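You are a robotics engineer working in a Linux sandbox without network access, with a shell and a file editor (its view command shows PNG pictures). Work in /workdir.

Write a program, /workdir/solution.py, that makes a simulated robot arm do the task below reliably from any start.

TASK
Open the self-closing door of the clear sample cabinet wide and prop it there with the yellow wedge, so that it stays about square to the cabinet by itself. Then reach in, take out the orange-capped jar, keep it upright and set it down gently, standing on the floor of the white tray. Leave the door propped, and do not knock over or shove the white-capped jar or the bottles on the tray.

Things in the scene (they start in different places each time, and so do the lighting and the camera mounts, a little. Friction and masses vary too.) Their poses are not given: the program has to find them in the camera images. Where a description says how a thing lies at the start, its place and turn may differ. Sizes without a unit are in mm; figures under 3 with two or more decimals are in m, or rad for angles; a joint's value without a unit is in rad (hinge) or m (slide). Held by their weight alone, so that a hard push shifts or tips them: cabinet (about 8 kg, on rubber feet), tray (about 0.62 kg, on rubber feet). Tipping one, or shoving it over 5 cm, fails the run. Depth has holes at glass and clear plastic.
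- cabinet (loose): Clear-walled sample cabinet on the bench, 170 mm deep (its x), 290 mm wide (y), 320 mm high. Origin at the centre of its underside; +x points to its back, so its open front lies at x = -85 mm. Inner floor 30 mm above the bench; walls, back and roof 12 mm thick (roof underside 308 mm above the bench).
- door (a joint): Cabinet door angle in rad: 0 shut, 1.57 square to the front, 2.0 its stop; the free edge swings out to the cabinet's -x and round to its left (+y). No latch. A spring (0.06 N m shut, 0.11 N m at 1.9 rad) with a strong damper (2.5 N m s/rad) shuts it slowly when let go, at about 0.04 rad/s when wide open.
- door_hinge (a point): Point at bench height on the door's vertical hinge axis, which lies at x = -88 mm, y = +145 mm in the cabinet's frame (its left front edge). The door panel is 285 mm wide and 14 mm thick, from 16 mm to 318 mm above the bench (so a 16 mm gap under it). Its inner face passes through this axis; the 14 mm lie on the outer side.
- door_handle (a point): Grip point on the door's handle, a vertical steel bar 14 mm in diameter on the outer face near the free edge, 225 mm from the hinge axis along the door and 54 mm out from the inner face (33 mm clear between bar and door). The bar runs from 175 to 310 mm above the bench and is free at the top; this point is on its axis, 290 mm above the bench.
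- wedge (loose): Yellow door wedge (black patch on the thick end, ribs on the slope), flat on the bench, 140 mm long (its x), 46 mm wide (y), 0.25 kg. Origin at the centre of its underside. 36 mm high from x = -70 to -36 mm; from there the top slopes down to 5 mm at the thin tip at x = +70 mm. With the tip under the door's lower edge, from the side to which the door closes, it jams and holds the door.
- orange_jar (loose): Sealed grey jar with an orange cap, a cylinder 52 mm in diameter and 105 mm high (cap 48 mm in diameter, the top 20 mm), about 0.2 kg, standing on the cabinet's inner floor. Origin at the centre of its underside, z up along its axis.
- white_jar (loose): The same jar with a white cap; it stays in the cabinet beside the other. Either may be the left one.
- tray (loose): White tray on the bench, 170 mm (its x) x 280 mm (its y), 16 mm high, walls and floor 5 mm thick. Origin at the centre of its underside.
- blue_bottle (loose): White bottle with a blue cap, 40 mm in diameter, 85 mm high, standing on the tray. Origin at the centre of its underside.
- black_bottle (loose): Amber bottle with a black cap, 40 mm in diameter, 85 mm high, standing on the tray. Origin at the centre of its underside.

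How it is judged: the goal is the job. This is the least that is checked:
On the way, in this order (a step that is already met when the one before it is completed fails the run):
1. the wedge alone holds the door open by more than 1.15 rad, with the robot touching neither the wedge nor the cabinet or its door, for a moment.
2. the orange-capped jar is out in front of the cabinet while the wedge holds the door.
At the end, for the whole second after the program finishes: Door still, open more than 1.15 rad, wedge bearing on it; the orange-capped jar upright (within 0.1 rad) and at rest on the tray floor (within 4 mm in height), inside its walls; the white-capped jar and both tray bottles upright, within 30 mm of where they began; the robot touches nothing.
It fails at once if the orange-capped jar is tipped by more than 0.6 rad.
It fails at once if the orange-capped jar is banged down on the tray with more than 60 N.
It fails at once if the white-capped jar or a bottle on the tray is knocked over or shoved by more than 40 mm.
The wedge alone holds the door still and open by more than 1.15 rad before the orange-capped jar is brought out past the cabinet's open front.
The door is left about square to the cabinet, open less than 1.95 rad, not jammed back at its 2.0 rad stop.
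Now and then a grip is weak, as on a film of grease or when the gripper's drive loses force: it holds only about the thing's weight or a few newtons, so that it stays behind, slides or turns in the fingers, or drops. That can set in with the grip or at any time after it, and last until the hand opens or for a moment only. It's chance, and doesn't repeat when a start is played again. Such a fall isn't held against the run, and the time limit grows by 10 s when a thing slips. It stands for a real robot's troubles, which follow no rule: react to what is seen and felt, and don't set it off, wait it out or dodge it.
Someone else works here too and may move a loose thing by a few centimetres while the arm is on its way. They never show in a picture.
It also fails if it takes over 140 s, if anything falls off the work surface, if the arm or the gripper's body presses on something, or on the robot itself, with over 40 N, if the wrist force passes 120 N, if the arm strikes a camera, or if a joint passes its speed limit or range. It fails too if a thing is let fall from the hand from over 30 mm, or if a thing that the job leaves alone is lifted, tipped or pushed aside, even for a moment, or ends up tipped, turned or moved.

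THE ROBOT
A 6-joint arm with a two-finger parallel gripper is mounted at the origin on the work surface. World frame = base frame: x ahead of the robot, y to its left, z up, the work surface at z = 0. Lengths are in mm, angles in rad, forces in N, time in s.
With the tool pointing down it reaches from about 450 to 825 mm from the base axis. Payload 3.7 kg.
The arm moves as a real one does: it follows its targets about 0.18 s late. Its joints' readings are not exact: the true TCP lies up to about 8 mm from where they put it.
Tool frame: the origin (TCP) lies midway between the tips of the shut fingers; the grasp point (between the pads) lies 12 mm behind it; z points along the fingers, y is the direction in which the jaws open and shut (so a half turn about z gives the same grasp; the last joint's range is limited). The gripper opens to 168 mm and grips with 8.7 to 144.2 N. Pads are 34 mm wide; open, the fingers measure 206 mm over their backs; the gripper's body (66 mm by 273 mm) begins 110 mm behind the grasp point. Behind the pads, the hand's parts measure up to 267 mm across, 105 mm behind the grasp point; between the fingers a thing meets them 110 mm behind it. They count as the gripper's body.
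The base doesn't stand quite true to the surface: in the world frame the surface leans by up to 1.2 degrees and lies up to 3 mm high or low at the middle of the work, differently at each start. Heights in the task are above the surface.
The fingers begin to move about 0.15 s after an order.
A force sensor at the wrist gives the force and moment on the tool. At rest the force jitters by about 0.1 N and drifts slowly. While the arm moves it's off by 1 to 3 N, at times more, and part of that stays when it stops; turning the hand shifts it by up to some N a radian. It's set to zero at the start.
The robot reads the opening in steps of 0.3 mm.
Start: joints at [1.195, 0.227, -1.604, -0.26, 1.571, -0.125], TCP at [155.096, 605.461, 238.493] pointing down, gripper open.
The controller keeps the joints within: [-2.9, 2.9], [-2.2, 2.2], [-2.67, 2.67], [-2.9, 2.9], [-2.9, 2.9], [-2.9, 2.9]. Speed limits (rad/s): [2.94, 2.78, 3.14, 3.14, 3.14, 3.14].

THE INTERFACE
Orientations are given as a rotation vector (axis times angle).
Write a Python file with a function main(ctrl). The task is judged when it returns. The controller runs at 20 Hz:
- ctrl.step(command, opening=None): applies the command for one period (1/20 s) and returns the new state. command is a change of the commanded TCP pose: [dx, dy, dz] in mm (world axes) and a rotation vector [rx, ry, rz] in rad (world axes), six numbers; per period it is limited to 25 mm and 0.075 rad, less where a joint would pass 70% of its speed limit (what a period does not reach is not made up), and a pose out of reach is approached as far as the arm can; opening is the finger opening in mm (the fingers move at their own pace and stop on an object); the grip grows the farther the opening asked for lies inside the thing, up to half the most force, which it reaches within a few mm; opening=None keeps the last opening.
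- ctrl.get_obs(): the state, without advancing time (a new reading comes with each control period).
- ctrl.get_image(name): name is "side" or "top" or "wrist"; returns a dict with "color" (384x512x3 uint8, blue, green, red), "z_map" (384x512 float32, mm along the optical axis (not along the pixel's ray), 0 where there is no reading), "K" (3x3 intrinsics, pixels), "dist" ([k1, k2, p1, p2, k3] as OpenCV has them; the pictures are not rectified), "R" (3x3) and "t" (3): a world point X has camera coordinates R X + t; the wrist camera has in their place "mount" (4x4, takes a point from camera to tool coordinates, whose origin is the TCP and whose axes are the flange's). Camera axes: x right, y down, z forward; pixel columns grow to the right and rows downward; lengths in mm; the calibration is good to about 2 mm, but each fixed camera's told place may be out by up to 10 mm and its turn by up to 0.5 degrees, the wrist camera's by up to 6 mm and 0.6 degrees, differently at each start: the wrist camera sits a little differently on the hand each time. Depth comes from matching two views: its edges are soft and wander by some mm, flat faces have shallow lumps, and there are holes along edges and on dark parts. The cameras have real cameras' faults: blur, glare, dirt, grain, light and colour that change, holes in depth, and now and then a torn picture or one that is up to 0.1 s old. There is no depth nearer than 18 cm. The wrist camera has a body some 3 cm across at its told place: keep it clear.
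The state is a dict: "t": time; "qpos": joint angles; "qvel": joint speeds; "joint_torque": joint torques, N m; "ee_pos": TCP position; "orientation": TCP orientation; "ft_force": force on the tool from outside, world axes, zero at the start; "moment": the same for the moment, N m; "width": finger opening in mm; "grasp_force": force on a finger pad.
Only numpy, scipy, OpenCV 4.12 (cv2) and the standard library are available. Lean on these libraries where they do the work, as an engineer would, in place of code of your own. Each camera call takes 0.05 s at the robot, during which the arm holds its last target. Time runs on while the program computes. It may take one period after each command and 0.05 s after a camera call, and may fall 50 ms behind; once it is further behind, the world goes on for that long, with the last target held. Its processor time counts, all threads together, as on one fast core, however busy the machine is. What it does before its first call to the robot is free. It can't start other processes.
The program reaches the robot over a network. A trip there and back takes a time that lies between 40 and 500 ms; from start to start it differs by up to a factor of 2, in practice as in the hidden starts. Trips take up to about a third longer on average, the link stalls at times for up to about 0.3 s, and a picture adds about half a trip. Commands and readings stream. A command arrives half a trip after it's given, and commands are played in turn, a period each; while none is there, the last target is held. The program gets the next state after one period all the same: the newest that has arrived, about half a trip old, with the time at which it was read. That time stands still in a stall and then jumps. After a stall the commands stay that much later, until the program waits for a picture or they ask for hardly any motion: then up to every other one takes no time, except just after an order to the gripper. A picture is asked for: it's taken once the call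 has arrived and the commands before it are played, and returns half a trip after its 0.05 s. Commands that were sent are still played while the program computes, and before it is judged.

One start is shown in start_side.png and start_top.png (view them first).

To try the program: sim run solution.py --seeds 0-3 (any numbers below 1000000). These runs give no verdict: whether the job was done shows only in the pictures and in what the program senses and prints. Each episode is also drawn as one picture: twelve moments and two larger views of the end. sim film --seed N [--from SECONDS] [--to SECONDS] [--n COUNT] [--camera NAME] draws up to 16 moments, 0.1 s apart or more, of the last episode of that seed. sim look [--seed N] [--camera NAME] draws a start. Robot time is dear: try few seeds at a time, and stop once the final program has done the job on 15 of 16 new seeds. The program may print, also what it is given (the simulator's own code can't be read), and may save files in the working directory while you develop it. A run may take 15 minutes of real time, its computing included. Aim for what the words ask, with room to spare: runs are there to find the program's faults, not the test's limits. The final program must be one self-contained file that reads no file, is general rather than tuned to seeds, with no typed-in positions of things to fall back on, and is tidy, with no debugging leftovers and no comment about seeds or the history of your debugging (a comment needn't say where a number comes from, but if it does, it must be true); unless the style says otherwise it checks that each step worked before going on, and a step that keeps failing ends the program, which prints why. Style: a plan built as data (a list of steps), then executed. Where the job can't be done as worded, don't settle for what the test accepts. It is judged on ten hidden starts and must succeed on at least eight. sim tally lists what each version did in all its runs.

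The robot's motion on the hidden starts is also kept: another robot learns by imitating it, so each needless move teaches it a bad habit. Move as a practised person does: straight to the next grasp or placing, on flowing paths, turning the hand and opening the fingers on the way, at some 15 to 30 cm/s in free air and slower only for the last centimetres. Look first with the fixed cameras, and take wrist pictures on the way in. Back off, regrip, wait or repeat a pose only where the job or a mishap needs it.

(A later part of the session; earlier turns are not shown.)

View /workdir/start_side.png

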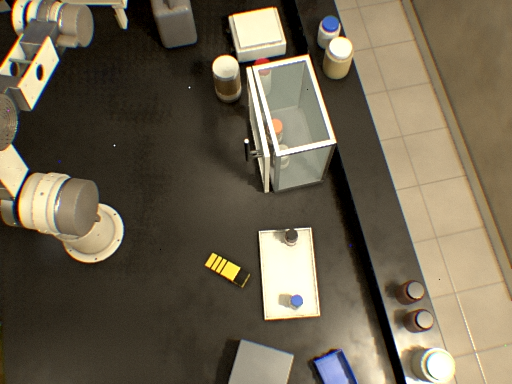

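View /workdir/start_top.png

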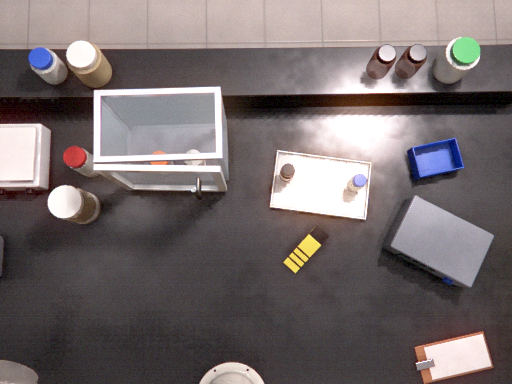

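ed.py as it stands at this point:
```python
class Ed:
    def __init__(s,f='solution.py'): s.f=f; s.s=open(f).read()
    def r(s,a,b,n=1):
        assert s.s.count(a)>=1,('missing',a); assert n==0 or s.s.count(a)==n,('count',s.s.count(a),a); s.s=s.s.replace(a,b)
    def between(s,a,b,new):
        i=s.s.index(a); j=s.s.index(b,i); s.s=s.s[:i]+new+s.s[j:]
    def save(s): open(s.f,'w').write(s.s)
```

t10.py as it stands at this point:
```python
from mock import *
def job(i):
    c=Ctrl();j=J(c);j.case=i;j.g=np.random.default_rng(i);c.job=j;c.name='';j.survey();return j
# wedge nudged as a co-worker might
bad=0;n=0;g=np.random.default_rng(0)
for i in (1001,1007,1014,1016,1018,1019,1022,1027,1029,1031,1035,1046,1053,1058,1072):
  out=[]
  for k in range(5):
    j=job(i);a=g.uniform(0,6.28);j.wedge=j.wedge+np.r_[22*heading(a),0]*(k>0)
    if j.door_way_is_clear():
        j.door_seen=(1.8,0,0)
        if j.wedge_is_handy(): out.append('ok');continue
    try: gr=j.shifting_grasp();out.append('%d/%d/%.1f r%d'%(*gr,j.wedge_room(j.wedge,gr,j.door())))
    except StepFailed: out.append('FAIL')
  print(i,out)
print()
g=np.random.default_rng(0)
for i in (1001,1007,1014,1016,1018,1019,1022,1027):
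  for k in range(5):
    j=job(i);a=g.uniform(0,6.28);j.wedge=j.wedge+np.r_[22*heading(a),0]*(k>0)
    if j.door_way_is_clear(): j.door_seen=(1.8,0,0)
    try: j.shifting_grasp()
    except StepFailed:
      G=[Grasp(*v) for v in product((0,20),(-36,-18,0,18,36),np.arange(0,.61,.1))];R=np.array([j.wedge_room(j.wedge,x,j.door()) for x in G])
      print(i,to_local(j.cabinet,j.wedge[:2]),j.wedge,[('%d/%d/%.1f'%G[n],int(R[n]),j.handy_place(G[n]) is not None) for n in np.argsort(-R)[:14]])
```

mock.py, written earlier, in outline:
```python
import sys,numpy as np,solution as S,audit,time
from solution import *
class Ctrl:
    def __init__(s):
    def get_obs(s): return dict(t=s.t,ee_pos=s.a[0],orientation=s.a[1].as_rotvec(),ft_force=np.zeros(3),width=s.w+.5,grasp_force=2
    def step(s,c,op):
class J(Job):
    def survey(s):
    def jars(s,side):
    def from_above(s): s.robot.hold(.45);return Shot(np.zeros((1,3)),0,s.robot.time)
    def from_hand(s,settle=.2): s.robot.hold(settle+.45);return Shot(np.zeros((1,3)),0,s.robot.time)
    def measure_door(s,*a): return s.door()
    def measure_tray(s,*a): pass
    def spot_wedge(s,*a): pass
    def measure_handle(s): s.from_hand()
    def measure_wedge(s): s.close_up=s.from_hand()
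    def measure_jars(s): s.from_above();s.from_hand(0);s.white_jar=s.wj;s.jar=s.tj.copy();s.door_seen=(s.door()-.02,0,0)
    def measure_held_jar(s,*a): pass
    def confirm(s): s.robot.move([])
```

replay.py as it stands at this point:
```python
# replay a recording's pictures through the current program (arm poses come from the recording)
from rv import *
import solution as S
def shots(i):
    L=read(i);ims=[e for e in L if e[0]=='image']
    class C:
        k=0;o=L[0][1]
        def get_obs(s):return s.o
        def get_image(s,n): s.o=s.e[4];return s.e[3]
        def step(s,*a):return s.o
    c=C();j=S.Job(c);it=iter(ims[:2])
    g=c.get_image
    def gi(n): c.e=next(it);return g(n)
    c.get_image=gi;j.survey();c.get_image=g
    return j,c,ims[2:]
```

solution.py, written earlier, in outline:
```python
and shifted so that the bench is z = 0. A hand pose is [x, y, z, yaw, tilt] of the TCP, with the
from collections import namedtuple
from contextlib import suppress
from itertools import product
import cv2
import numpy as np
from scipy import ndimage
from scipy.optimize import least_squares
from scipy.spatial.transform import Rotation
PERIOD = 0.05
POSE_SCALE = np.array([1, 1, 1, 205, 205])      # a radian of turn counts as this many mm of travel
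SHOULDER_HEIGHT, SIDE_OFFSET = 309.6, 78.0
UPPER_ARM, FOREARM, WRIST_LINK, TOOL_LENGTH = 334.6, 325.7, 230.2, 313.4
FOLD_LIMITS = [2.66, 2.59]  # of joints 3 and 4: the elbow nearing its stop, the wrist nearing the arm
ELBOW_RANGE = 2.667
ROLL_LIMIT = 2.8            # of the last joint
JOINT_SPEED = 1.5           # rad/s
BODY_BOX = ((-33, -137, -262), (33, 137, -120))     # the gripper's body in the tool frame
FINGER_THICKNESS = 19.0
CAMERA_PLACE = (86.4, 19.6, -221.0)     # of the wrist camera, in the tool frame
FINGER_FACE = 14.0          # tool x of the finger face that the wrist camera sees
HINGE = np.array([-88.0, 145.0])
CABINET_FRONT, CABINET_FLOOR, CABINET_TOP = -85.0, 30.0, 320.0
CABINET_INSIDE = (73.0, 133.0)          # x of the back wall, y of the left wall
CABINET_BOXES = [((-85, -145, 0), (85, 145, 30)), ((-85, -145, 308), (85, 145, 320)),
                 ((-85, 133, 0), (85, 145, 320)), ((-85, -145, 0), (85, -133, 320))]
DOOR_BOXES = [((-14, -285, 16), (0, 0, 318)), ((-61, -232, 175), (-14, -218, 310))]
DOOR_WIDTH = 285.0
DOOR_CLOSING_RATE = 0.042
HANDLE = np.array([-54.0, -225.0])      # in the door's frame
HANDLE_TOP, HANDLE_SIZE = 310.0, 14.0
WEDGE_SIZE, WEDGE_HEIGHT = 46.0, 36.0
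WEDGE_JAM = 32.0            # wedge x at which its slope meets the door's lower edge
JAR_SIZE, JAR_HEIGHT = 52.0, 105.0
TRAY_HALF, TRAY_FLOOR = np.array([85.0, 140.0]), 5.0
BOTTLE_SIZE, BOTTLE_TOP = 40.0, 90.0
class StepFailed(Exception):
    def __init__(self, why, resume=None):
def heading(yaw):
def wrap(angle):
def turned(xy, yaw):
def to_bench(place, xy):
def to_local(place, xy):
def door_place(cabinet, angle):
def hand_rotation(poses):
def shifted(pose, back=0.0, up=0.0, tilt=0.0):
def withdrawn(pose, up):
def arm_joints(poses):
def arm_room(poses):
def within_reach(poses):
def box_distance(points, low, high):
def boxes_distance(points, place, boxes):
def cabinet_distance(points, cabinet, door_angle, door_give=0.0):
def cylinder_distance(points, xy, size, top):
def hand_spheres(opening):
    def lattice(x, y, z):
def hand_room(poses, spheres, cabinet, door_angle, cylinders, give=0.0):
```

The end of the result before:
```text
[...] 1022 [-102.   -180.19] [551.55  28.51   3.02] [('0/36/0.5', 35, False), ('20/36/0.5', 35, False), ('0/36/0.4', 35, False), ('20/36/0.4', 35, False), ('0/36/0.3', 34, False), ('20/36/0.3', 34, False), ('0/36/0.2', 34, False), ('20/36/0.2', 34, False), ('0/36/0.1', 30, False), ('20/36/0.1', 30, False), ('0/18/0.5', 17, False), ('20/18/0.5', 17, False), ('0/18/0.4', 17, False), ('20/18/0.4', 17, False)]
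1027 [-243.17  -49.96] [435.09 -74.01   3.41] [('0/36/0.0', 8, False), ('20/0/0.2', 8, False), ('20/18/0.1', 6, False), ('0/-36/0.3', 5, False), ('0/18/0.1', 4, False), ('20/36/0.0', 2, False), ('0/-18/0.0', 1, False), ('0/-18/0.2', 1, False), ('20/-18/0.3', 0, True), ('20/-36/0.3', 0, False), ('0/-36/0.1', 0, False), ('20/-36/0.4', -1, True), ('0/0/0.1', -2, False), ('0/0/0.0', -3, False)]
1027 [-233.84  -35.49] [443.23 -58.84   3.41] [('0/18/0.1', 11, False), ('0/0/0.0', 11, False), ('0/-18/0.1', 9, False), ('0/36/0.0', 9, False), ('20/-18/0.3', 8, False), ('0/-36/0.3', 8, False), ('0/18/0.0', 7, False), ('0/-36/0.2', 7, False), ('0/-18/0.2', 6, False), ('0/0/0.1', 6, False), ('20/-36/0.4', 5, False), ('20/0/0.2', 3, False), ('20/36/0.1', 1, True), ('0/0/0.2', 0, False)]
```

```bash
cd /workdir && python3 - <<'E'
from ed import Ed
e=Ed('solution.py')
e.r("product(range(-120, 41, 20), range(-240, 1, 20), [0])","product(range(-140, 41, 20), range(-240, 41, 20), [0])")
e.r("and arm_room(way).min() > 0","and arm_room(way).min() > -3")
e.r("and self.room(way, WEDGE_SIZE).min() > 15","and self.room(way[1:], WEDGE_SIZE).min() > 12")
e.r('''        merits = np.minimum(rooms, 26) + [12 * (grasp == self.wedge_grasp) for grasp in grasps]
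        for index in np.argsort(-merits, kind="stable")[:8]:
''','''        merits = np.minimum(rooms, 24) + [10 * (grasp == self.wedge_grasp) for grasp in grasps]
        for index in np.argsort(-merits, kind="stable")[:20]:
''')
e.save()
E
cat >> t10.py <<'E'
j=job(1022);j.wedge=np.array([551.55,28.51,3.02]);j.door_seen=(1.8,0,0);G=Grasp(0,36,.1)
for sh in([-80,0,0],[-100,0,0],[-100,-20,0],[-80,-40,0]):
    w=j.wedge+sh;way=np.linspace(wedge_pose(j.wedge,G),wedge_pose(w,G),4);print(j.wedge_in_sweep(w,25),arm_room(way),j.room(way,46),j.wedge_room(w,Grasp(),1.86))
E
python3 t10.py | cut -c1-250
```

```text
1001 ['0/-36/0.4 r24', '0/0/0.1 r25', '0/36/0.0 r25', '0/36/0.0 r25', '0/0/0.2 r27']
1007 ['0/-36/0.2 r25', 'ok', '0/-18/0.0 r27', 'ok', '0/-18/0.2 r26']
1014 ['0/0/0.1 r30', '0/18/0.1 r26', '0/-18/0.3 r24', '0/18/0.1 r26', '0/0/0.1 r26']
1016 ['0/-18/0.1 r33', '0/-18/0.2 r30', '0/-36/0.1 r35', '0/-36/0.2 r26', '0/-36/0.1 r34']
1018 ['0/18/0.2 r32', '0/36/0.2 r31', '0/18/0.1 r27', '0/0/0.2 r24', '0/0/0.2 r29']
1019 ['0/-18/0.2 r25', '0/18/0.1 r26', '0/18/0.1 r27', 'ok', 'ok']
1022 ['0/18/0.1 r24', '0/0/0.1 r25', '0/36/0.1 r30', '0/18/0.1 r25', '0/0/0.1 r28']
1027 ['20/0/0.3 r13', '0/36/0.0 r8', '20/18/0.3 r23', '20/0/0.4 r23', '0/18/0.1 r11']
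1029 ['0/0/0.2 r25', '0/0/0.1 r31', '0/-18/0.2 r25', '0/0/0.1 r33', '0/-18/0.2 r25']
1031 ['0/-36/0.1 r27', '0/-36/0.3 r28', '0/-36/0.0 r29', '0/-36/0.2 r25', '0/-36/0.2 r36']
1035 ['0/-36/0.2 r34', '0/-36/0.2 r27', '0/-36/0.3 r33', '0/-36/0.3 r32', '0/-36/0.1 r25']
1046 ['0/-18/0.2 r28', 'ok', 'ok', '20/-18/0.6 r22', '0/-36/0.4 r26']
1053 ['0/-36/0.4 r38', '0/-36/0.4 r35', '0/-36/0.5 r34', '0/-36/0.3 r36', '0/-36/0.3 r25']
1058 ['0/-36/0.2 r40', '0/-36/0.2 r27', '0/-36/0.2 r25', '0/-36/0.1 r26', '0/-36/0.3 r42']
1072 ['0/-36/0.3 r28', '0/-36/0.4 r37', '0/-36/0.3 r42', '0/-36/0.4 r33', '0/-36/0.2 r31']

False [44.75 31.63 18.7   5.93] [30.39 41.36 55.03 74.48] 22.103861004583138
False [44.75 28.38 12.3  -3.56] [30.39 44.   64.26 91.07] 42.03989513063554
False [44.75 28.14 11.84 -4.22] [ 30.39  50.05  73.83 102.57] 40.441601251252095
False [44.75 31.2  18.01  5.14] [ 30.39  54.01  76.96 102.92] 18.907273245816228
```

```bash
cd /workdir && OMP_NUM_THREADS=1 python3 mock.py 1100 1181 | grep -v " cab"| grep -v "clr $" | cut -c1-200; awk 'length>120{print FILENAME": "FNR": "length}' solution.py; python3 -m pyflakes solution.py 2>&1 | head; python3 - <<'E'
import re
s=open('/workdir/solution.py').read()
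for n in set(re.findall(r'\b[A-Z][A-Z_]{2,}\b',s))|set(re.findall(r'def (\w+)',s))|set(re.findall(r'self\.(\w+)',s)):
    if len(re.findall(r'\b'+n+r'\b',s))<2: print('once',n)
E
sed -n '/^# -*  *the job/,$p' solution.py
```

```text
1100  t37 carry jar r-4@28.8 F0 q3 -2.67
1118  t34 clr wedge door r4@20.7 F0 q3 -2.62
1132  t32 confirm r7@31.2 F0
1136  t31 confirm r5@30.7 F0
1138  t32 confirm r7@31.5 F0
solution.py: 1100: 123
once INTER_LINEAR
once main
once TM_CCORR
# ---------------------------------------------------------------- the job

WORK_AREA = ((250, -650), (850, 550))       # the bench in front of the robot and in its reach
DOOR_WIDE = 1.86
DOOR_SQUARE, DOOR_ROOMY = 1.63, 1.75    # propped; the jar on the hinge side needs the extra room
HANDLE_OPENING, WEDGE_OPENING, JAR_OPENING = 28.0, 66.0, 59.0
VIEW_OPENING = 66.0         # the wrist camera sees between the fingers
HANDLE_SQUEEZE, WEDGE_SQUEEZE, JAR_SQUEEZE = 0.8, 0.75, 1.0
WEDGE_GRIP_X, WEDGE_GRIP_Z = -36.0, 19.0
JAR_GRIP_Z, JAR_GRIP_DEPTH, JAR_LIFT = 76.0, 7.0, 12.0
MOST_JAR_SAG = 20.0         # any lower in the fingers, and the pads leave the jar's body
CARRY_HEIGHT = 29.0         # of the jar's underside: just over the tray's rim
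HIGH_CARRY = 220.0
ALL_YAWS = np.arange(0, 2 * np.pi, 0.26)
SAFE_ROOM = 24.0

# How the hand takes the wedge: at point x of its length, tilted, and keeping `aside` to the right
# of it, so that the closing jaws draw the wedge over.
Grasp = namedtuple("Grasp", "aside x tilt", defaults=[0.0, WEDGE_GRIP_X, 0.0])


def wedge_opening(grasp):
    return WEDGE_OPENING + 2 * grasp.aside


def wedge_pose(wedge, grasp=Grasp()):
    """The hand on a wedge at this place, with the camera on the side away from the tip."""
    z = np.interp(grasp.x, [WEDGE_GRIP_X, 0, 36], [WEDGE_GRIP_Z, 11, 6]) + 15 * np.sin(grasp.tilt)
    return np.r_[to_bench(wedge, [grasp.x, grasp.aside]), z, wrap(wedge[2] + np.pi), grasp.tilt]


class Job:
    """What is known about the scene, and the actions that the plan is made of."""

    def __init__(self, ctrl):
        self.robot = Robot(ctrl)
        self.cabinet = self.wedge = self.tray = None
        self.top_error = np.zeros(2)    # from the top camera's x, y to the hand's
        self.door_seen = None           # angle, time, closing rate
        self.door_settled = False       # whether it has been seen resting on the wedge
        self.bottles, self.white_jar = [], None
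        self.jar = None                 # x, y, z of the orange-capped jar's underside
        self.wedge_grasp = None         # the Grasp last chosen
        self.wedge_goal = None          # where the wedge is to be shifted to
        self.wedge_sag = 0.0            # how much lower the wedge hangs than it was gripped
        self.jar_tilt = None            # the hand's tilt at which the held jar is upright
        self.jar_sag = 0.0
        self.close_up = None            # the last wrist shot of the wedge
        self.bench = None               # a top shot, to find free bench in

    # -- the scene

    def door(self, ahead=0.0):
        angle, time, rate = self.door_seen
        return max(angle - rate * (self.robot.time + ahead - time), 0.0)

    def ground(self, xy):
        in_cabinet = (np.abs(to_local(self.cabinet, xy)) < [85, 145]).all(1)
        in_tray = (np.abs(to_local(self.tray, xy)) < TRAY_HALF).all(1)
        return CABINET_FLOOR * in_cabinet + TRAY_FLOOR * in_tray

    def from_hand(self, settle=0.2):
        return self.robot.look(self.ground, settle)

    def from_above(self):
        """A top shot without the gripper's body, shifted to agree with the wrist camera."""
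        shot, _ = self.robot.overview(self.robot.picture("top"))
        points, pose = shot.points + np.r_[self.top_error, 0], self.robot.pose
        in_tool = (points - pose[:3]) @ hand_rotation(pose).as_matrix()
        other = box_distance(in_tool, *BODY_BOX) > 14
        return Shot(points[other], shot.colors[other], shot.time)

    def measure_door(self, shot, low, high):
        return find_door(shot, fit_roof(shot, self.cabinet), np.arange(max(low, 0), high, 0.008))

    def measure_tray(self, shot, radius, cell):
        tray = find_tray(shot, around(self.tray, radius), self.tray[2] + np.arange(-0.2, 0.21, 0.05), cell)
        caps = find_caps(shot, tray[:2], 170, BOTTLE_TOP - 22, BOTTLE_TOP + 9, BOTTLE_SIZE - 4, cell)
        bottles = [cap.xy for cap in caps if (np.abs(to_local(tray, cap.xy)) < TRAY_HALF).all()]
        if len(bottles) < 2:
            raise StepFailed("the bottles on the tray are not seen")
        self.tray, self.bottles = tray, bottles

    def room(self, poses, opening, door=None, load=(), give=0.0, with_jar=False):
        """How far each pose keeps the hand and arm from harm."""
        cylinders = [(xy, BOTTLE_SIZE, BOTTLE_TOP) for xy in self.bottles]
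        if self.white_jar is not None:
            cylinders.append((self.white_jar, JAR_SIZE, CABINET_FLOOR + JAR_HEIGHT))
        if with_jar:
            cylinders.append((self.jar[:2], JAR_SIZE, self.jar[2] + JAR_HEIGHT))
        return hand_room(poses, np.vstack([hand_spheres(opening), *load]), self.cabinet,
                         self.door() if door is None else door, cylinders, give)

    def route(self, goal, opening, speed=FAST, load=(), rises=(0, 50, 110, 200)):
        """Legs of a short, clear way from where the hand gets free to the goal."""
        start = self.robot.way_out[-1][0] if self.robot.way_out else self.robot.pose
        door = self.door(1.0)
        ends = np.array([start, goal])
        end_room = self.room(ends, opening, door, load, with_jar=True)
        fold = min(arm_room(ends).min() - 1, 3)

        def is_clear(poses):
            away = np.linalg.norm((poses[:, None] - ends) * POSE_SCALE, axis=2)
            needed = np.minimum((end_room - 4 + 0.1 * away).min(1), SAFE_ROOM) * share
            clear = arm_room(poses) >= fold - 12 * (1 - share)
            if clear.any():
                room = self.room(within_reach(poses[clear]), opening, door, load, with_jar=True)
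                clear[clear] = room >= needed[clear]
            return clear

        entries = [goal] + [shifted(goal, back=back, up=rises[-1], tilt=-goal[4] / 2) for back in (0, 40)]
        for share, entry in product((1.0, 0.5, 0.25), entries):     # of the room wished for
            if is_clear(np.linspace(entry, goal, 6)).all():
                bend = detour(start, entry, is_clear, rises)
                if bend is not None:
                    return [(pose, speed * (1 + share) / 2) for pose in (bend, entry, goal)]
        raise StepFailed("no clear way for the hand was found")

    def home_in(self, viewpoint, measure, within):
        """Go to the pose and opening of viewpoint() and measure() there; follow up if the thing has moved."""
        pose, opening = viewpoint()
        for _ in range(3):
            self.robot.move(self.route(pose, opening), opening)
            measure()
            before, (pose, opening) = pose, viewpoint()
            if np.linalg.norm((pose - before) * POSE_SCALE) < within:
                return
        raise StepFailed("the thing to be grasped does not stay put in the pictures")

    # -- looking first

    def survey(self):
        robot = self.robot
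        images = [robot.picture(camera) for camera in ("top", "side")]
        views = [robot.overview(image) for image in images]
        slope = np.mean([plane[:2] for _, plane in views], 0)
        robot.lean, robot.floor = leaning(slope), -slope @ np.mean(WORK_AREA, 0)
        self.bench = top = views[0][0]
        self.cabinet = fit_roof(top, find_cabinet(top, WORK_AREA))
        self.door_seen = find_door(top, self.cabinet, np.arange(0, 2.0, 0.01)), robot.time, DOOR_CLOSING_RATE / 2
        self.wedge = pin_wedge(top, WORK_AREA, ALL_YAWS, 4)
        self.tray = find_tray(top, WORK_AREA, np.arange(-0.6, 0.61, 0.15), 8)
        self.measure_tray(top, 16, 5)

        grid = np.stack(np.meshgrid(np.arange(-65, 51, 4.0), np.arange(-112, 113, 4.0), indexing="ij"), -1)
        redness = 0
        for image, (_, plane) in zip(images, views):
            redness += orange_map(image, lambda p: leaning(plane).apply(p) + [0, 0, plane[2]], self.cabinet, grid)
        spot = np.unravel_index(ndimage.gaussian_filter(redness, 3.5).argmax(), redness.shape)
        self.jar = np.r_[to_bench(self.cabinet, grid[spot]), CABINET_FLOOR]

    # -- the door

    def handle_pose(self, angle, z=HANDLE_TOP - 30):
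        """Fingers on the bar from above, one of them between the bar and the door."""
        door = door_place(self.cabinet, angle)
        return np.r_[to_bench(door, HANDLE), z, door[2] + np.pi / 2, 0]

    def handle_viewpoint(self):
        return self.handle_pose(self.door(2.0), CABINET_TOP + 45), VIEW_OPENING

    def measure_handle(self):
        """Place door and cabinet by the wrist camera: the bar fixes where, the top edge which way."""
        shot = self.from_hand()
        bars = find_caps(shot, self.handle_pose(self.door())[:2], 70, HANDLE_TOP - 9, HANDLE_TOP + 4,
                         HANDLE_SIZE, 1.0)
        if not bars:
            raise StepFailed("the handle is not seen")
        bar = bars[0].xy
        yaws = self.cabinet[2] - self.door() + np.arange(-0.3, 0.3, 0.004)
        edge = roof_points(shot)[::5, :2] - bar
        support = [np.maximum(1 - ((turned(edge, -yaw)[:, 0] + HANDLE[0] + 7) / 9) ** 2, 0).sum()
                   for yaw in yaws]
        if max(support) < 100:
            raise StepFailed("the door's top edge is not seen beside the handle")
        yaw = yaws[np.argmax(support)]
        cabinet = np.r_[bar - turned(HANDLE, yaw) - turned(HINGE, self.cabinet[2]), self.cabinet[2]]
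        self.shift_scene(cabinet[:2] - self.cabinet[:2])
        self.door_seen = cabinet[2] - yaw, shot.time, self.door_seen[2]

    def shift_scene(self, shift):
        self.top_error = self.top_error + shift
        self.cabinet, self.wedge, self.tray, self.jar = (
            thing + np.r_[shift, 0] for thing in (self.cabinet, self.wedge, self.tray, self.jar))
        self.bottles = [xy + shift for xy in self.bottles]

    def grip_handle(self):
        robot = self.robot
        self.home_in(self.handle_viewpoint, self.measure_handle, 60)
        angle, _, _ = self.door_seen
        if angle > 0.02:
            angle = self.door(1.0)
        pose = self.handle_pose(angle)
        robot.move([(self.handle_pose(angle, CABINET_TOP + 15), NEAR), (pose, NEAR)], HANDLE_OPENING)
        robot.close(HANDLE_SIZE - HANDLE_SQUEEZE)
        self.door_seen = angle, robot.time, 0.0
        robot.await_grip(HANDLE_SIZE, "handle")

    def let_go_of_handle(self):
        pose = self.robot.pose
        self.robot.release(HANDLE_OPENING, [(np.r_[pose[:2], CABINET_TOP + 30, pose[3:]], CARRY)])

    def swing_door(self):
        angles = np.linspace(self.door_seen[0], DOOR_WIDE, 25)[1:]
        self.robot.move([(self.handle_pose(angle), 170) for angle in angles], holding="handle")
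        self.let_go_of_handle()
        self.door_seen = DOOR_WIDE, self.robot.time, DOOR_CLOSING_RATE
        shot = self.from_above()
        if self.measure_door(shot, 0, 2.05) < DOOR_WIDE - 0.2:
            raise StepFailed("the door did not come open with the hand")
        self.spot_wedge(shot)
        above = self.robot.way_out[-1][0]
        past_door = to_bench(door_place(self.cabinet, DOOR_WIDE), [60, HANDLE[1] + 20])
        self.robot.way_out.append((np.r_[past_door, above[2:]], FAST))

    def door_is_wide(self):
        return self.door() > DOOR_WIDE - 0.12

    def recover_door(self):
        """Free the hand and see how far the door is open now."""
        robot = self.robot
        if robot.is_closed:
            x, y = to_local(door_place(self.cabinet, 0), robot.reached[:2])
            angle = np.arctan2(-x, -y) - np.arctan2(*-HANDLE)
            self.door_seen = angle, robot.time, DOOR_CLOSING_RATE
        if HANDLE_TOP - 40 < robot.pose[2] < CABINET_TOP:
            self.let_go_of_handle()
        shot = self.from_above()
        self.door_seen = self.measure_door(shot, 0, self.door() + 0.3), shot.time, DOOR_CLOSING_RATE

    # -- the wedge

    def spot_wedge(self, shot):
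        """Renew the wedge's place from above, unless the arm hides it."""
        with suppress(StepFailed):
            self.wedge = pin_wedge(shot, WORK_AREA, ALL_YAWS, 4)

    def wedge_room(self, wedge, grasp, door):
        """Room for the hand on its last way down to the wedge; the arm's own room counts fourfold."""
        pose = wedge_pose(wedge, grasp)
        way = [pose, withdrawn(pose, 45)]
        return min(self.room(way, wedge_opening(grasp), door).min(), 4 * (arm_room(way) + [0, 12]).min())

    def straight_grasp(self, wedge, margin):
        """The grasp from straight above, with the door open, that has this much room; None if none has."""
        for grasp in map(Grasp, (0, 10, 20, 30)):
            if self.wedge_room(wedge, grasp, DOOR_WIDE) > margin:
                return grasp
        return None

    def measure_wedge(self):
        self.close_up = self.from_hand()
        self.wedge = pin_wedge(self.close_up, around(self.wedge, 90), ALL_YAWS, 2)

    def take_wedge(self, choose_grasp):
        """Look at the wedge from just above it, come down and start closing the fingers."""
        def viewpoint():
            self.wedge_grasp = choose_grasp()
            if self.wedge_grasp is None:
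                raise StepFailed("the wedge lies too close to the cabinet", "draw wedge out")
            if self.wedge_room(self.wedge, self.wedge_grasp, self.door()) < 6:
                raise StepFailed("the hand has no room at the wedge", "clear door's way")
            return withdrawn(wedge_pose(self.wedge, self.wedge_grasp), 50), wedge_opening(self.wedge_grasp)

        self.home_in(viewpoint, self.measure_wedge, 80)
        pose, opening = wedge_pose(self.wedge, self.wedge_grasp), wedge_opening(self.wedge_grasp)
        x, y = np.abs(to_local(pose[[0, 1, 3]], self.close_up.points[:, :2])).T
        under_fingers = (x < 17) & (np.abs(y - (opening + FINGER_THICKNESS) / 2) < FINGER_THICKNESS / 2)
        if (self.close_up.points[under_fingers, 2] > pose[2] + 3).sum() > 80:
            raise StepFailed("something lies where the fingers would come down")
        self.robot.move([(withdrawn(pose, 32), NEAR), (pose, NEAR)], opening)
        self.robot.close(WEDGE_SIZE - WEDGE_SQUEEZE)

    def let_go_of_wedge(self):
        pose = self.robot.pose
        self.robot.release(WEDGE_OPENING, [(withdrawn(pose, max(60 - pose[2], 0)), CARRY)])

    def wedge_in_sweep(self, wedge, margin):
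        """Whether the door would meet the wedge on its way open."""
        outline = to_bench(wedge, [(x, y) for x in np.linspace(-70, 35, 6) for y in (-23, 23)])
        near = np.linalg.norm(outline - to_bench(self.cabinet, HINGE), axis=1).min() < DOOR_WIDTH + margin
        return near and to_local(door_place(self.cabinet, self.door()), wedge[:2])[0] < 0

    def door_way_is_clear(self):
        return not self.wedge_in_sweep(self.wedge, 5)

    def wedge_is_handy(self):
        return self.straight_grasp(self.wedge, 20) is not None

    def shifting_grasp(self):
< truncated lines 300-446 >
...robot.is_closed

    def jar_is_at_tray(self):
        return self.hand_is_empty() or np.linalg.norm(self.held_jar()[:2] - self.tray_spot()) < 100

    def way_to_jar(self):
        """Poses up to the grasp that leave most room to the walls, the door, the other jar and the arm itself."""
        if self.jar_in_cabinet():
            yaws, tilts = np.meshgrid(np.arange(-0.3, 0.42, 0.02), np.arange(0.74, 0.96, 0.04))
            stages = [(56, 14, -0.15), (24, 4, -0.05), (0, 0, 0)]
        else:
            yaws, tilts = np.meshgrid(np.arange(-0.3, 0.7, 0.1), np.arange(0.3, 0.61, 0.1))
            stages = [(10, 55, -0.1), (0, 30, 0), (0, 0, 0)]
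        grasps = self.jar_pose(self.jar, self.cabinet[2] + yaws.ravel(), tilts.ravel())
        ways = np.stack([shifted(grasps, *stage) for stage in stages], 1)
        arm = arm_room(ways.reshape(-1, 5)).reshape(-1, 3).min(1)
        ways, arm = ways[arm > -6], arm[arm > -6]
        if not len(ways):
            raise StepFailed("the jar is out of the arm's reach")
        room = self.room(ways[:, -1], JAR_OPENING, give=3)
        best = np.argsort(-room)[:40]
        ways, arm, room = ways[best], arm[best], room[best]
        for stage in (0, 1):
            room = np.minimum(room, self.room(ways[:, stage], JAR_OPENING, give=3))
        best = np.argmax(np.minimum(room, 11 if self.jar_in_cabinet() else 30) + np.interp(arm, [-6, 2, 40], [-3, 0, 1.2]))
        if room[best] < 2:
            door_sagged = self.door() < self.propping_angle() - 0.05
            raise StepFailed("the hand has no room at the jar", "grip wedge" if door_sagged else None)
        return ways[best]

    def carrying_poses(self, stops):
        """Poses that take the held jar through the stops, the hand turning about it as room requires.

        Where the arm could not fold enough otherwise, the jar may lean by a few degrees.
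        """
        stops = [self.held_jar(), *stops]
        points = np.vstack([np.linspace(a, b, 2 + int(np.linalg.norm(b - a) / 26))[1:]
                            for a, b in zip(stops, stops[1:])])
        yaw = self.robot.pose[3]
        yaws = yaw + 0.07 * np.arange(np.floor((-0.35 - yaw) / 0.07), (0.85 - yaw) / 0.07)
        count = len(yaws)
        yaws, leans = (grid.ravel() for grid in np.meshgrid(yaws, [0, 0.05, 0.1, 0.15, 0.21]))
        poses = self.jar_pose(points[:, None], yaws, self.jar_tilt - leans + np.zeros((len(points), 1)))
        arm = arm_room(poses.reshape(-1, 5)).reshape(poses.shape[:2])
        usable = (arm > np.minimum(arm.max(1, keepdims=True), 4) - 12) & ((leans == 0) | (np.roll(arm, count, 1) < 4))
        room = np.full(arm.shape, -80.0)
        room[usable] = self.room(poses[usable], JAR_SIZE, give=3)
        costs = np.maximum(20 - room, 0) ** 3 / 30 + 4 * np.maximum(4 - arm, 0) ** 2 + 600 * leans ** 2
        costs[0] += 3000 * ((yaws - yaw) ** 2 + (self.jar_tilt - leans - self.robot.pose[4]) ** 2)
        costs[-1] += 100 * (yaws - self.tray[2]) ** 2 + 1e6 * leans
        changes = 300 * ((yaws[:, None] - yaws) ** 2 + (leans[:, None] - leans) ** 2)
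        changes += 1e6 * (np.abs(yaws[:, None] - yaws) > 0.15)
        poses = poses[np.arange(len(points)), cheapest_sequence(costs, changes)]
        poses[1:-1, 3:] = (poses[:-2, 3:] + 4 * poses[1:-1, 3:] + poses[2:, 3:]) / 6
        return poses

    def carrying_room(self, poses):
        """The least room for hand and jar on the way that the arm will really take."""
        jar = [[0, 0, -JAR_GRIP_DEPTH, JAR_SIZE / 2]]
        return self.room(within_reach(np.linspace(poses[1:-1], poses[2:], 3).reshape(-1, 5)), JAR_SIZE,
                         load=jar, give=3).min()

    def check_propped(self, shot):
        """The door may settle on the wedge a little when the hand lets go, but hardly after that."""
        before, angle = self.door(), self.measure_door(shot, 0, 2.05)
        allowed, self.door_settled = 0.06 if self.door_settled else 0.14, True
        if angle < before - allowed:
            self.door_seen = angle, shot.time, DOOR_CLOSING_RATE
            self.spot_wedge(shot)
            raise StepFailed("the wedge does not hold the door", "grip wedge")
        along = -to_local(door_place(self.cabinet, before), self.wedge[:2])[1]
        self.wedge, self.door_seen = self.propping_place(angle, along), (angle, shot.time, 0.0)

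    def jar_caps(self, shot, cell):
        """The caps of the jars that stand near where the orange-capped one is expected, nearest first."""
        caps = find_caps(shot, self.jar[:2], 170, JAR_HEIGHT - 6, CABINET_FLOOR + JAR_HEIGHT + 8, JAR_SIZE - 2, cell)
        return [cap for cap in caps if abs(cap.top - JAR_HEIGHT - self.ground(cap.xy[None])[0]) < 7]

    def measure_jars(self):
        self.check_propped(self.from_above())
        shot = self.from_hand(0.0)
        if self.jar_in_cabinet():
            self.cabinet = fit_floor(shot, self.cabinet)
        caps = self.jar_caps(shot, 2)
        if len(caps) > 1:
            oranges = sorted(caps, key=lambda cap: -cap.orange)
            if oranges[0].orange - oranges[1].orange > 0.03:
                caps = oranges
            self.white_jar = jar_axis(shot, caps[1])
        elif self.white_jar is None:
            raise StepFailed("the two jars are not both seen")
        elif not caps or np.linalg.norm(caps[0].xy - self.white_jar) < JAR_SIZE / 2:
            raise StepFailed("the orange-capped jar is not seen standing")
        self.jar = np.r_[jar_axis(shot, caps[0]), caps[0].top - JAR_HEIGHT]

    def jar_viewpoint(self):
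        """Lined up with the jar, but clear of the cabinet even if the jar is not quite where expected."""
        if self.jar_in_cabinet():
            x, y = to_local(self.cabinet, self.jar[:2])
            side = np.interp(y, [-50, 35], [-0.2, 0.28])
            yaws, tilts = self.cabinet[2] + side * np.array([1, 0.5]), (0.62, 0.55, 0.48)    # to see under the roof
            back, up = (x - CABINET_FRONT + 36) / np.cos(side), 20
        else:
            yaws, tilts = self.robot.pose[3] + np.array([0, 0.2, -0.2]), (0.4, 0.3, 0.2, 0.1)
            back, up = 25, 70
        poses = within_reach([shifted(self.jar_pose(self.jar, yaw, tilt), back, up) for yaw in yaws for tilt in tilts])
        merits = np.minimum(self.room(poses, JAR_OPENING), 18) + np.interp(arm_room(poses), [-12, -2, 6], [-60, -4, 0])
        return poses[merits.argmax()], JAR_OPENING

    def grip_jar(self):
        robot = self.robot
        self.home_in(self.jar_viewpoint, self.measure_jars, 50)
        if self.over_tray(self.jar):
            return
        way = self.way_to_jar()
        self.jar_tilt, self.jar_sag = way[-1, 4], 0.0
        robot.move(zip(way, (120, NEAR, 50)))
        robot.close(JAR_SIZE - JAR_SQUEEZE)
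        shot = self.from_above()
        self.check_propped(shot)
        self.measure_tray(shot, 60, 5)
        robot.await_grip(JAR_SIZE, "jar")

    def measure_held_jar(self, shot, most_sag):
        """Check that the cap is still about where the fingers took it, and note how far it has sunk."""
        top = self.held_jar() + [0, 0, JAR_HEIGHT]
        caps = find_caps(shot, top[:2], 50, top[2] - 25, top[2] + 10, JAR_SIZE - 2)
        self.jar_sag = top[2] - caps[0].top if caps else JAR_HEIGHT
        if self.jar_sag > most_sag:
            raise StepFailed("the jar has slid in the fingers")

    def tray_spot(self):
        """The place on the tray's floor farthest from the bottles, entered from the robot's side."""
        bottles = to_local(self.tray, self.bottles)
        across = np.arange(-95.0, 96.0, 3.0)
        return to_bench(self.tray, [-10, across[np.abs(across[:, None] - bottles[:, 1]).min(1).argmax()]])

    def lift_jar(self):
        lift = JAR_LIFT if self.jar_in_cabinet() else CARRY_HEIGHT
        self.robot.move([(shifted(self.robot.pose, up=lift), 60)], holding="jar")
        self.measure_held_jar(self.from_hand(0.15), 4)

    def carry_jar(self):
        """Draw the jar out and carry it low, round the bottles, to the tray's front edge.

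        If the arm cannot fold far enough to pass the cabinet down there, the jar takes a high way.
        """
        robot, height = self.robot, CARRY_HEIGHT + self.jar_sag
        jar, yaw = self.held_jar(), robot.pose[3]
        x, y = to_local(self.cabinet, jar[:2])
        depth = max(x - CABINET_FRONT + 40, 0) if abs(y) < CABINET_INSIDE[1] else 0
        out = jar - depth / np.cos(yaw - self.cabinet[2]) * np.r_[heading(yaw), 0]
        goal = np.r_[self.tray_spot() - 85 * heading(self.tray[2]), height]
        corners = [to_bench(self.cabinet, [CABINET_FRONT - 48, y]) for y in (-90, -150)]
        bottle_corners = [xy - 85 * heading(self.tray[2]) for xy in self.bottles]
        poses = self.carrying_poses([out, *bends_before(out, goal, corners + bottle_corners, height), goal])
        if arm_room(poses).min() < 0 and self.carrying_room(poses) < 5:
            high = self.carrying_poses([out, np.r_[out[:2], HIGH_CARRY], *bends_before(out, goal, corners, HIGH_CARRY),
                                        np.r_[goal[:2], BOTTLE_TOP + 50], goal])
            if self.carrying_room(high) > self.carrying_room(poses) + 2:
                poses = high
        leaving = np.linalg.norm(poses[:, :2] - jar[:2], axis=1) < np.linalg.norm(out - jar)
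        robot.move(zip(poses, np.where(leaving, 110, CARRY)), holding="jar")

    def set_jar_down(self):
        robot = self.robot
        shot = self.from_hand()
        self.measure_held_jar(shot, MOST_JAR_SAG)
        sag = self.jar_sag
        self.measure_tray(shot, 60, 3)
        floor = shot.points[(np.abs(to_local(self.tray, shot.points[:, :2])) < TRAY_HALF - 15).all(1), 2]
        floor = floor[np.abs(floor - TRAY_FLOOR) < 9]
        floor = np.median(floor) if len(floor) > 200 else TRAY_FLOOR
        spot = self.tray_spot()
        poses = self.carrying_poses([np.r_[spot - 55 * heading(self.tray[2]), CARRY_HEIGHT + sag],
                                     np.r_[spot, CARRY_HEIGHT - 8 + sag]])
        down = self.jar_pose(np.r_[spot, floor + sag], *poses[-1, 3:])
        self.jar = np.r_[spot, TRAY_FLOOR]
        robot.move([(pose, 130) for pose in poses] + [(shifted(down, up=4), NEAR), (shifted(down, up=-1.5), TOUCH)],
                   holding="jar")
        self.let_go_of_jar()

    def let_go_of_jar(self):
        """Open and back away; over the bare bench, where the arm cannot fold that far, rise instead."""
        pose = self.robot.pose
        if self.ground(pose[None, :2])[0] > 0:
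            self.robot.release(JAR_OPENING + 3, [(shifted(pose, back=24, up=10, tilt=-0.05), NEAR),
                                                 (shifted(pose, back=58, up=36, tilt=-0.16), CARRY)])
        else:
            self.robot.release(JAR_OPENING + 20, [(np.r_[pose[:2], JAR_HEIGHT + 35, pose[3], pose[4] - 0.2], NEAR)])

    def recover_jar(self):
        """Let go of the jar and see where it is, unless it still hangs where it cannot be stood down."""
        robot = self.robot
        if self.hand_is_empty():
            return None
        lost_at = robot.reached[:2]
        robot.hold(0.3)
        if robot.obs["grasp_force"] > NO_GRIP:
            self.measure_held_jar(self.from_hand(0.0), np.inf)
            jar = self.held_jar()
            lost_at, gap = jar[:2], jar[2] - self.jar_sag - self.ground(jar[None, :2])[0]
            over_floor = (np.abs(to_local(self.cabinet, jar[:2])) < [-CABINET_FRONT - JAR_SIZE / 2, 145]).all()
            if gap > 4 and self.jar_sag < MOST_JAR_SAG and not (over_floor or self.over_tray(jar, 10)):
                return "carry jar"
            if gap > 1:
                robot.move([(shifted(robot.pose, up=-gap), 25)])
        self.let_go_of_jar()
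        self.jar = np.r_[lost_at, self.ground(lost_at[None])]
        for cap in self.jar_caps(self.from_above(), 4):
            if self.white_jar is None or np.linalg.norm(cap.xy - self.white_jar) > JAR_SIZE / 2:
                self.jar = np.r_[cap.xy, self.ground(cap.xy[None])]
                break
        return None

    def confirm(self):
        """From the retreat pose: the jar stands on the tray's floor and the door is still propped."""
        self.robot.move([])
        self.check_propped(self.from_above())
        caps = find_caps(self.from_hand(0.0), self.jar[:2], 60, JAR_HEIGHT - 6, JAR_HEIGHT + 25, JAR_SIZE - 2)
        if not caps or abs(caps[0].top - JAR_HEIGHT - TRAY_FLOOR) > 7:
            raise StepFailed("the jar is not seen standing on the tray")


# Each action checks its own result and raises StepFailed if it did not work. The executor then
# runs the step's recovery and goes on from `resume`, unless failure or recovery names another step.
Step = namedtuple("Step", "name action recovery resume skip_if", defaults=[None])
PLAN = [
    Step("survey", Job.survey, None, "survey"),
    Step("clear door's way", Job.shift_wedge, Job.recover_wedge, "clear door's way", skip_if=Job.door_way_is_clear),
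    Step("grip handle", Job.grip_handle, Job.recover_door, "grip handle", skip_if=Job.door_is_wide),
    Step("swing door", Job.swing_door, Job.recover_door, "grip handle", skip_if=Job.door_is_wide),
    Step("draw wedge out", Job.shift_wedge, Job.recover_wedge, "draw wedge out", skip_if=Job.wedge_is_handy),
    Step("grip wedge", Job.grip_wedge, Job.recover_wedge, "grip wedge"),
    Step("carry wedge", Job.carry_wedge, Job.recover_wedge, "grip wedge", skip_if=Job.wedge_at_door),
    Step("wedge door", Job.wedge_door, Job.recover_wedge, "grip wedge"),
    Step("grip jar", Job.grip_jar, Job.recover_jar, "grip jar"),
    Step("lift jar", Job.lift_jar, Job.recover_jar, "grip jar", skip_if=Job.hand_is_empty),
    Step("carry jar", Job.carry_jar, Job.recover_jar, "grip jar", skip_if=Job.jar_is_at_tray),
    Step("set jar down", Job.set_jar_down, Job.recover_jar, "grip jar", skip_if=Job.hand_is_empty),
    Step("confirm", Job.confirm, None, "grip jar"),
]
ATTEMPTS = 4


def main(ctrl):
    cv2.setNumThreads(1)
    job = Job(ctrl)
    names = [step.name for step in PLAN]
    failures = dict.fromkeys(names, 0)
    index = 0
    while index < len(PLAN):
        step = PLAN[index]
        try:
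            if not (step.skip_if and step.skip_if(job)):
                step.action(job)
            index += 1
        except StepFailed as failure:
            print(f"{job.robot.time:.1f} s, {step.name}: {failure}")
            failures[step.name] += 1
            if failures[step.name] >= ATTEMPTS:
                print(f"Giving up: '{step.name}' failed {ATTEMPTS} times.")
                return
            resume = failure.resume or step.resume
            try:
                if step.recovery and (job.robot.is_closed or not failure.resume):
                    resume = step.recovery(job) or resume
            except StepFailed as mishap:
                print(f"{job.robot.time:.1f} s, recovering: {mishap}")
            index = names.index(resume)
    print(f"Done after {job.robot.time:.1f} s.")
```

```bash
cd /workdir && python3 - <<'E'
from ed import Ed
e=Ed('solution.py')
e.r('''        best = np.argmax(np.minimum(room, 11 if self.jar_in_cabinet() else 30) + np.interp(arm, [-6, 2, 40], [-3, 0, 1.2]))
''','''        ample = 11 if self.jar_in_cabinet() else 30
        best = np.argmax(np.minimum(room, ample) + np.interp(arm, [-6, 2, 40], [-3, 0, 1.2]))
''')
e.r("the jar may lean by a few degrees.","the jar may lean by one of JAR_LEANS.")
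e.r("np.meshgrid(yaws, [0, 0.05, 0.1, 0.15, 0.21])","np.meshgrid(yaws, JAR_LEANS)")
e.r("HIGH_CARRY = 220.0\n","HIGH_CARRY = 220.0          # the same, where the cabinet stands too near the base to be passed low\nJAR_LEANS = (0, 0.05, 0.1, 0.15, 0.21)\n")
e.r("the jar takes a high way.","the jar is carried high.")
e.save()
E
cat > t15.py <<'E'
from mock import *
from multiprocessing import Pool
def f(i):
    o=Job.carrying_poses;R=[]
    def cp(s,st): p=o(s,st);R.append((s.jar_tilt,(s.jar_tilt-p[:,4]).max(),s.carrying_room(p)));return p
    Job.carrying_poses=cp;run(i);Job.carrying_poses=o
    return (i,*R[-2],len(R))
a=np.array(Pool(4).map(f,list(range(1000,1081,3))+list(range(1100,1181,3))));print(a)
E
OMP_NUM_THREADS=1 python3 t15.py
```

```text
[[1000.      0.78    0.21    3.59    3.  ]
 [1003.      0.78    0.19    9.31    2.  ]
 [1006.      0.86    0.21    9.64    2.  ]
 [1009.      0.78    0.19   14.17    2.  ]
 [1012.      0.82    0.21   13.49    2.  ]
 [1015.      0.86    0.15    7.04    2.  ]
 [1018.      0.9     0.09   15.88    2.  ]
 [1021.      0.86    0.14   11.54    2.  ]
 [1024.      0.9     0.15    4.99    2.  ]
 [1027.      0.86    0.     17.7     2.  ]
 [1030.      0.86    0.09   16.07    2.  ]
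 [1033.      0.9     0.03   11.67    2.  ]
 [1036.      0.9     0.1    17.54    2.  ]
 [1039.      0.86    0.05    9.65    2.  ]
 [1042.      0.86    0.05   17.06    2.  ]
 [1045.      0.94    0.14   11.62    2.  ]
 [1048.      0.94    0.09   14.74    2.  ]
 [1051.      0.9     0.13    9.53    2.  ]
 [1054.      0.86    0.08   10.88    2.  ]
 [1057.      0.9     0.05   14.07    2.  ]
 [1060.      0.94    0.14   10.88    2.  ]
 [1063.      0.94    0.14   10.36    2.  ]
 [1066.      0.94    0.09   13.5     2.  ]
 [1069.      0.94    0.09   10.94    2.  ]
 [1072.      0.94    0.1    12.24    2.  ]
 [1075.      0.94    0.09   12.34    2.  ]
 [1078.      0.94    0.05    9.43    2.  ]
 [1100.      0.78    0.21   -1.7     3.  ]
 [1103.      0.78    0.21    8.08    2.  ]
 [1106.      0.78    0.21    9.28    2.  ]
 [1109.      0.74    0.2    19.99    2.  ]
 [1112.      0.82    0.21   12.81    2.  ]
 [1115.      0.78    0.15   18.22    2.  ]
 [1118.      0.74    0.05   24.51    2.  ]
 [1121.      0.82    0.1    12.83    2.  ]
 [1124.      0.74    0.15   19.35    2.  ]
 [1127.      0.74    0.04   20.16    2.  ]
 [1130.      0.78    0.05   16.12    2.  ]
 [1133.      0.82    0.     18.55    2.  ]
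 [1136.      0.82    0.05   17.91    2.  ]
 [1139.      0.82    0.05   13.02    2.  ]
 [1142.      0.74    0.     17.58    2.  ]
 [1145.      0.78    0.05   16.4     2.  ]
 [1148.      0.74    0.     26.5     2.  ]
 [1151.      0.82    0.14   20.73    2.  ]
 [1154.      0.78    0.05   14.52    2.  ]
 [1157.      0.82    0.08   22.55    2.  ]
 [1160.      0.86    0.1    13.56    2.  ]
 [1163.      0.82    0.1    15.53    2.  ]
 [1166.      0.78    0.05   27.16    2.  ]
 [1169.      0.82    0.05   15.67    2.  ]
 [1172.      0.82    0.05   17.32    2.  ]
 [1175.      0.78    0.05   20.16    2.  ]
 [1178.      0.9     0.05   12.77    2.  ]]
```

```bash
cd /workdir && md5sum solution.py && sim run solution.py --seeds 500-503
```

```text
72efefc5786041eb8312e2d1f5cd0cc4  solution.py
seed 500: ran (53.72 s, 2.79 s of it while the program computed)
  peaks (forces smoothed over 0.04 s; joint_speed as a share of its limit): {'wrist_N': 27.03, 'joint_speed': 0.55}; upsets: ['wedge was moved 22 mm at 13.8 s']
  printed:
    17.5 s, carry wedge: the grip on the wedge gave way
    23.6 s, carry wedge: the grip on the wedge gave way
    Done after 52.3 s.
seed 501: ran (38.82 s, 1.52 s of it while the program computed)
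  peaks (forces smoothed over 0.04 s; joint_speed as a share of its limit): {'wrist_N': 32.08, 'joint_speed': 0.5}
  printed:
    Done after 37.4 s.
seed 502: ran (41.22 s, 1.29 s of it while the program computed)
  peaks (forces smoothed over 0.04 s; joint_speed as a share of its limit): {'wrist_N': 26.03, 'joint_speed': 0.47}; upsets: ['wedge was moved 20 mm at 14.5 s']
  printed:
    Done after 39.7 s.
seed 503: ran (37.05 s, 1.35 s of it while the program computed)
  peaks (forces smoothed over 0.04 s; joint_speed as a share of its limit): {'wrist_N': 15.77, 'joint_speed': 0.55}
  printed:
    Done after 35.6 s.
seed 500 drawn, picture: /workdir/pics/film_135_500.png
seed 501 drawn, picture: /workdir/pics/film_135_501.png
seed 502 drawn, picture: /workdir/pics/film_135_502.png
seed 503 drawn, picture: /workdir/pics/film_135_503.png
4 run
```

View /workdir/pics/film_135_500.png

```bash
cd /workdir && sim film --seed 500 --from 15.6 --to 18.2 --n 12 --camera wrist
```

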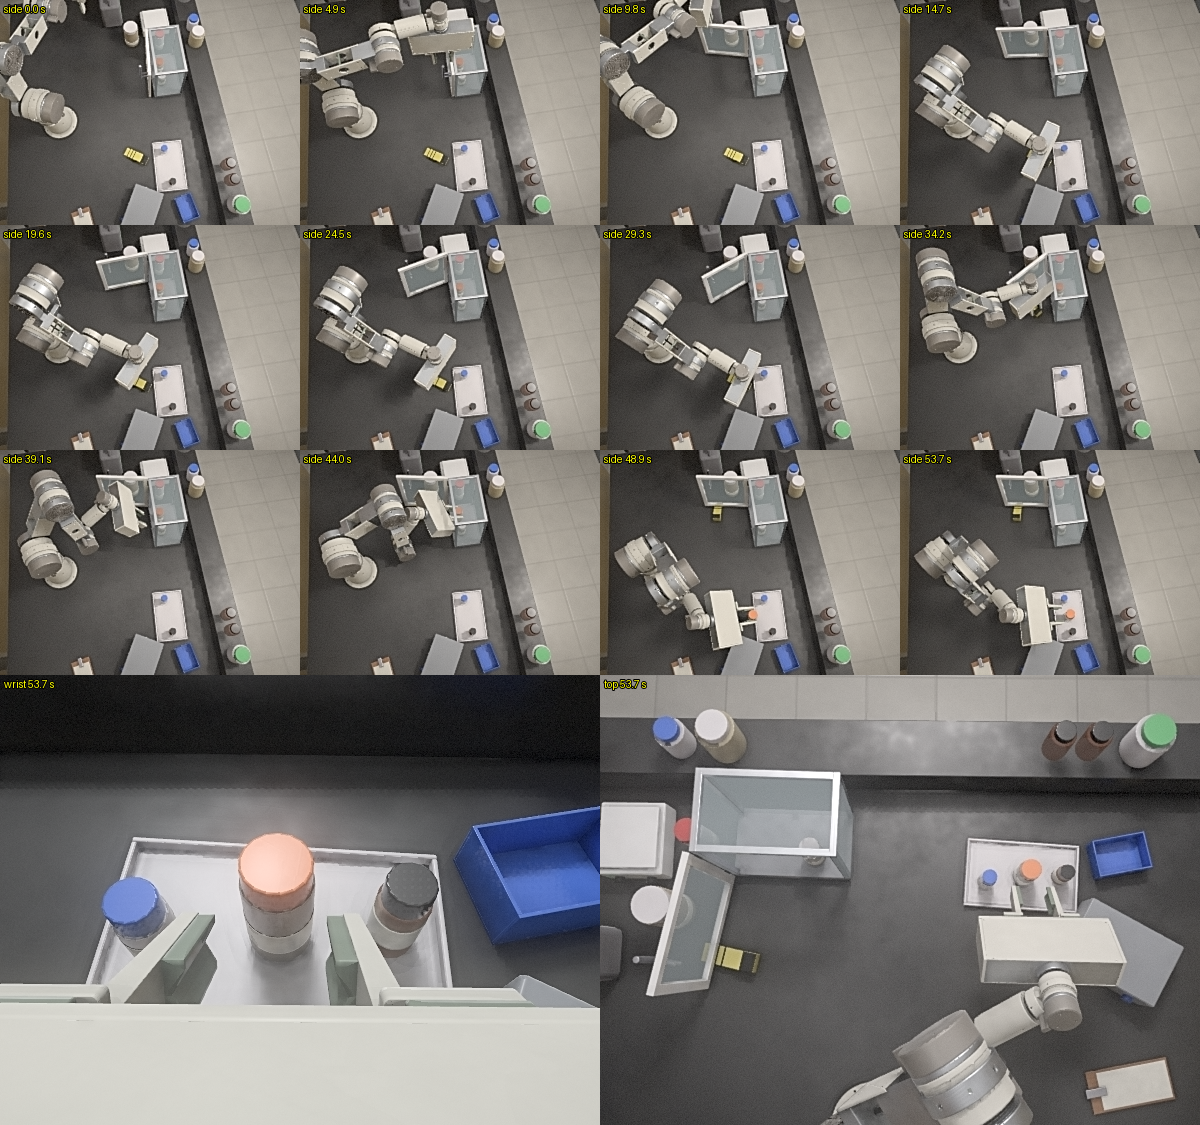

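```text
picture: /workdir/pics/part_6_500.png
```

View /workdir/pics/part_6_500.png

```bash
cd /workdir && cat > t16.py <<'E'
from replay import *
from solution import *
from scipy.spatial import cKDTree
np.set_printoptions(precision=0,suppress=True)
for i in list(range(17,35)):
    j,c,ims=shots(i);P=j.bench.points;P=P[(P[:,2]>22)&(P[:,2]<400)]
    l=to_local(j.cabinet,P[:,:2]);t=to_local(j.tray,P[:,:2])
    k=(np.abs(l-[-30,0])>[140,175]).any(1)&(np.abs(t)>TRAY_HALF+8).any(1)&(np.linalg.norm(P[:,:2]-j.wedge[:2],axis=1)>90)&(np.linalg.norm(P[:,:2],axis=1)>170)&~((P[:,0]<300)&(P[:,1]>100)&(P[:,2]>150))
    P=P[k];T=cKDTree(P);best=(999,)
    for e in [e for e in read(i) if e[0]=='step'][::3]:
        o=e[4];ln=Rot.from_rotvec(e[5][4]).inv();y,p,_=(ln*Rot.from_rotvec(o['orientation'])).as_euler('ZYX');pose=np.r_[ln.apply(o['ee_pos']-[0,0,e[5][5]]),y,-p]
        S_=hand_spheres(o['width']);X=hand_rotation(pose).apply(S_[:,:3])+pose[:3];_,a,b=arm_joints(pose)
        X=np.vstack([X,np.linspace(a[0],b[0],7)]);d,ix=T.query(X,k=3,distance_upper_bound=200);d=d[:,2]-np.r_[S_[:,3],65,[37]*6];n=d.argmin()
        if d[n]<best[0]: best=(round(d[n]),e[1],n-len(X),P[ix[n,2]])
    print(i,*best)
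E
python3 t16.py
```

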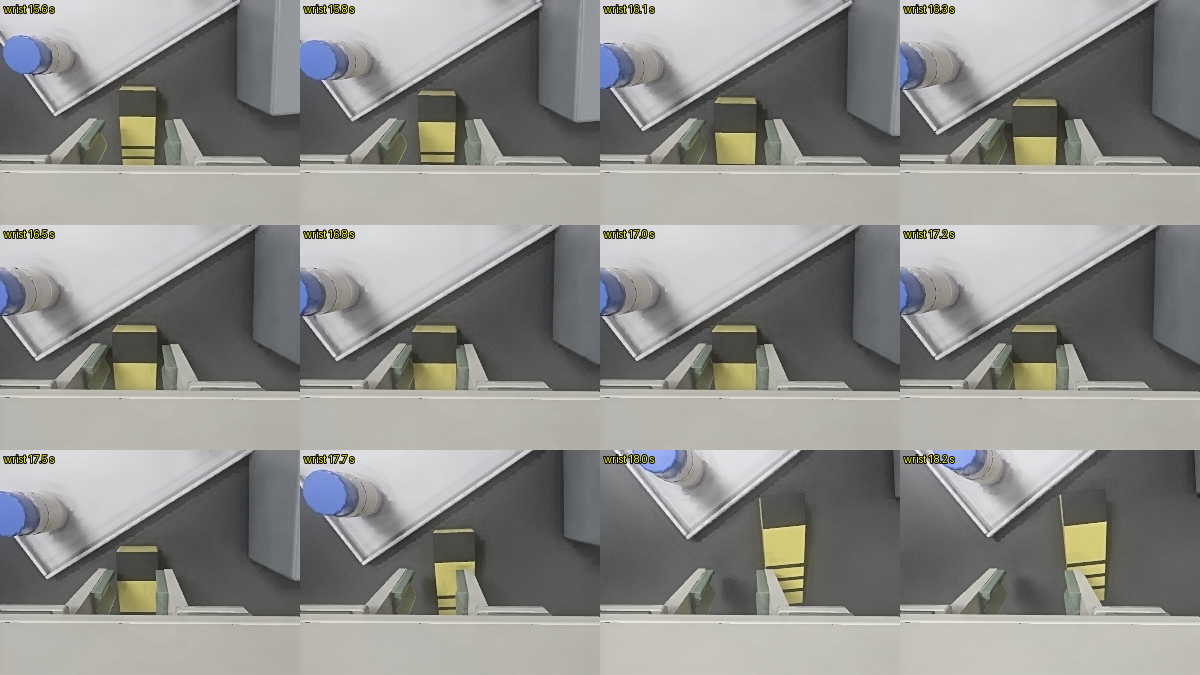

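```text
17 44 set jar down -282 [ 477. -504.   99.]
18 47 confirm -282 [ 488. -468.   89.]
19 110 grip jar -234 [487. 418. 142.]
20 61 confirm -282 [ 473. -468.   92.]
21 88 confirm -282 [ 431. -451.   90.]
22 27 confirm -178 [ 490. -472.   96.]
23 80 set jar down -282 [ 419. -455.   90.]
24 75 grip jar -282 [ 412. -446.   93.]
25 49 confirm -282 [ 532. -508.   92.]
26 38 confirm -282 [ 468. -474.   89.]
27 124 grip wedge -188 [ 400. -447.   80.]
28 43 confirm -282 [ 484. -492.   92.]
29 79 set jar down -282 [ 406. -434.   91.]
30 40 confirm -282 [ 468. -490.   93.]
31 119 grip jar -262 [471. 417. 127.]
32 70 confirm -282 [ 484. -486.   93.]
33 46 set jar down -282 [ 408. -462.   96.]
34 62 confirm -282 [ 408. -456.   95.]
```

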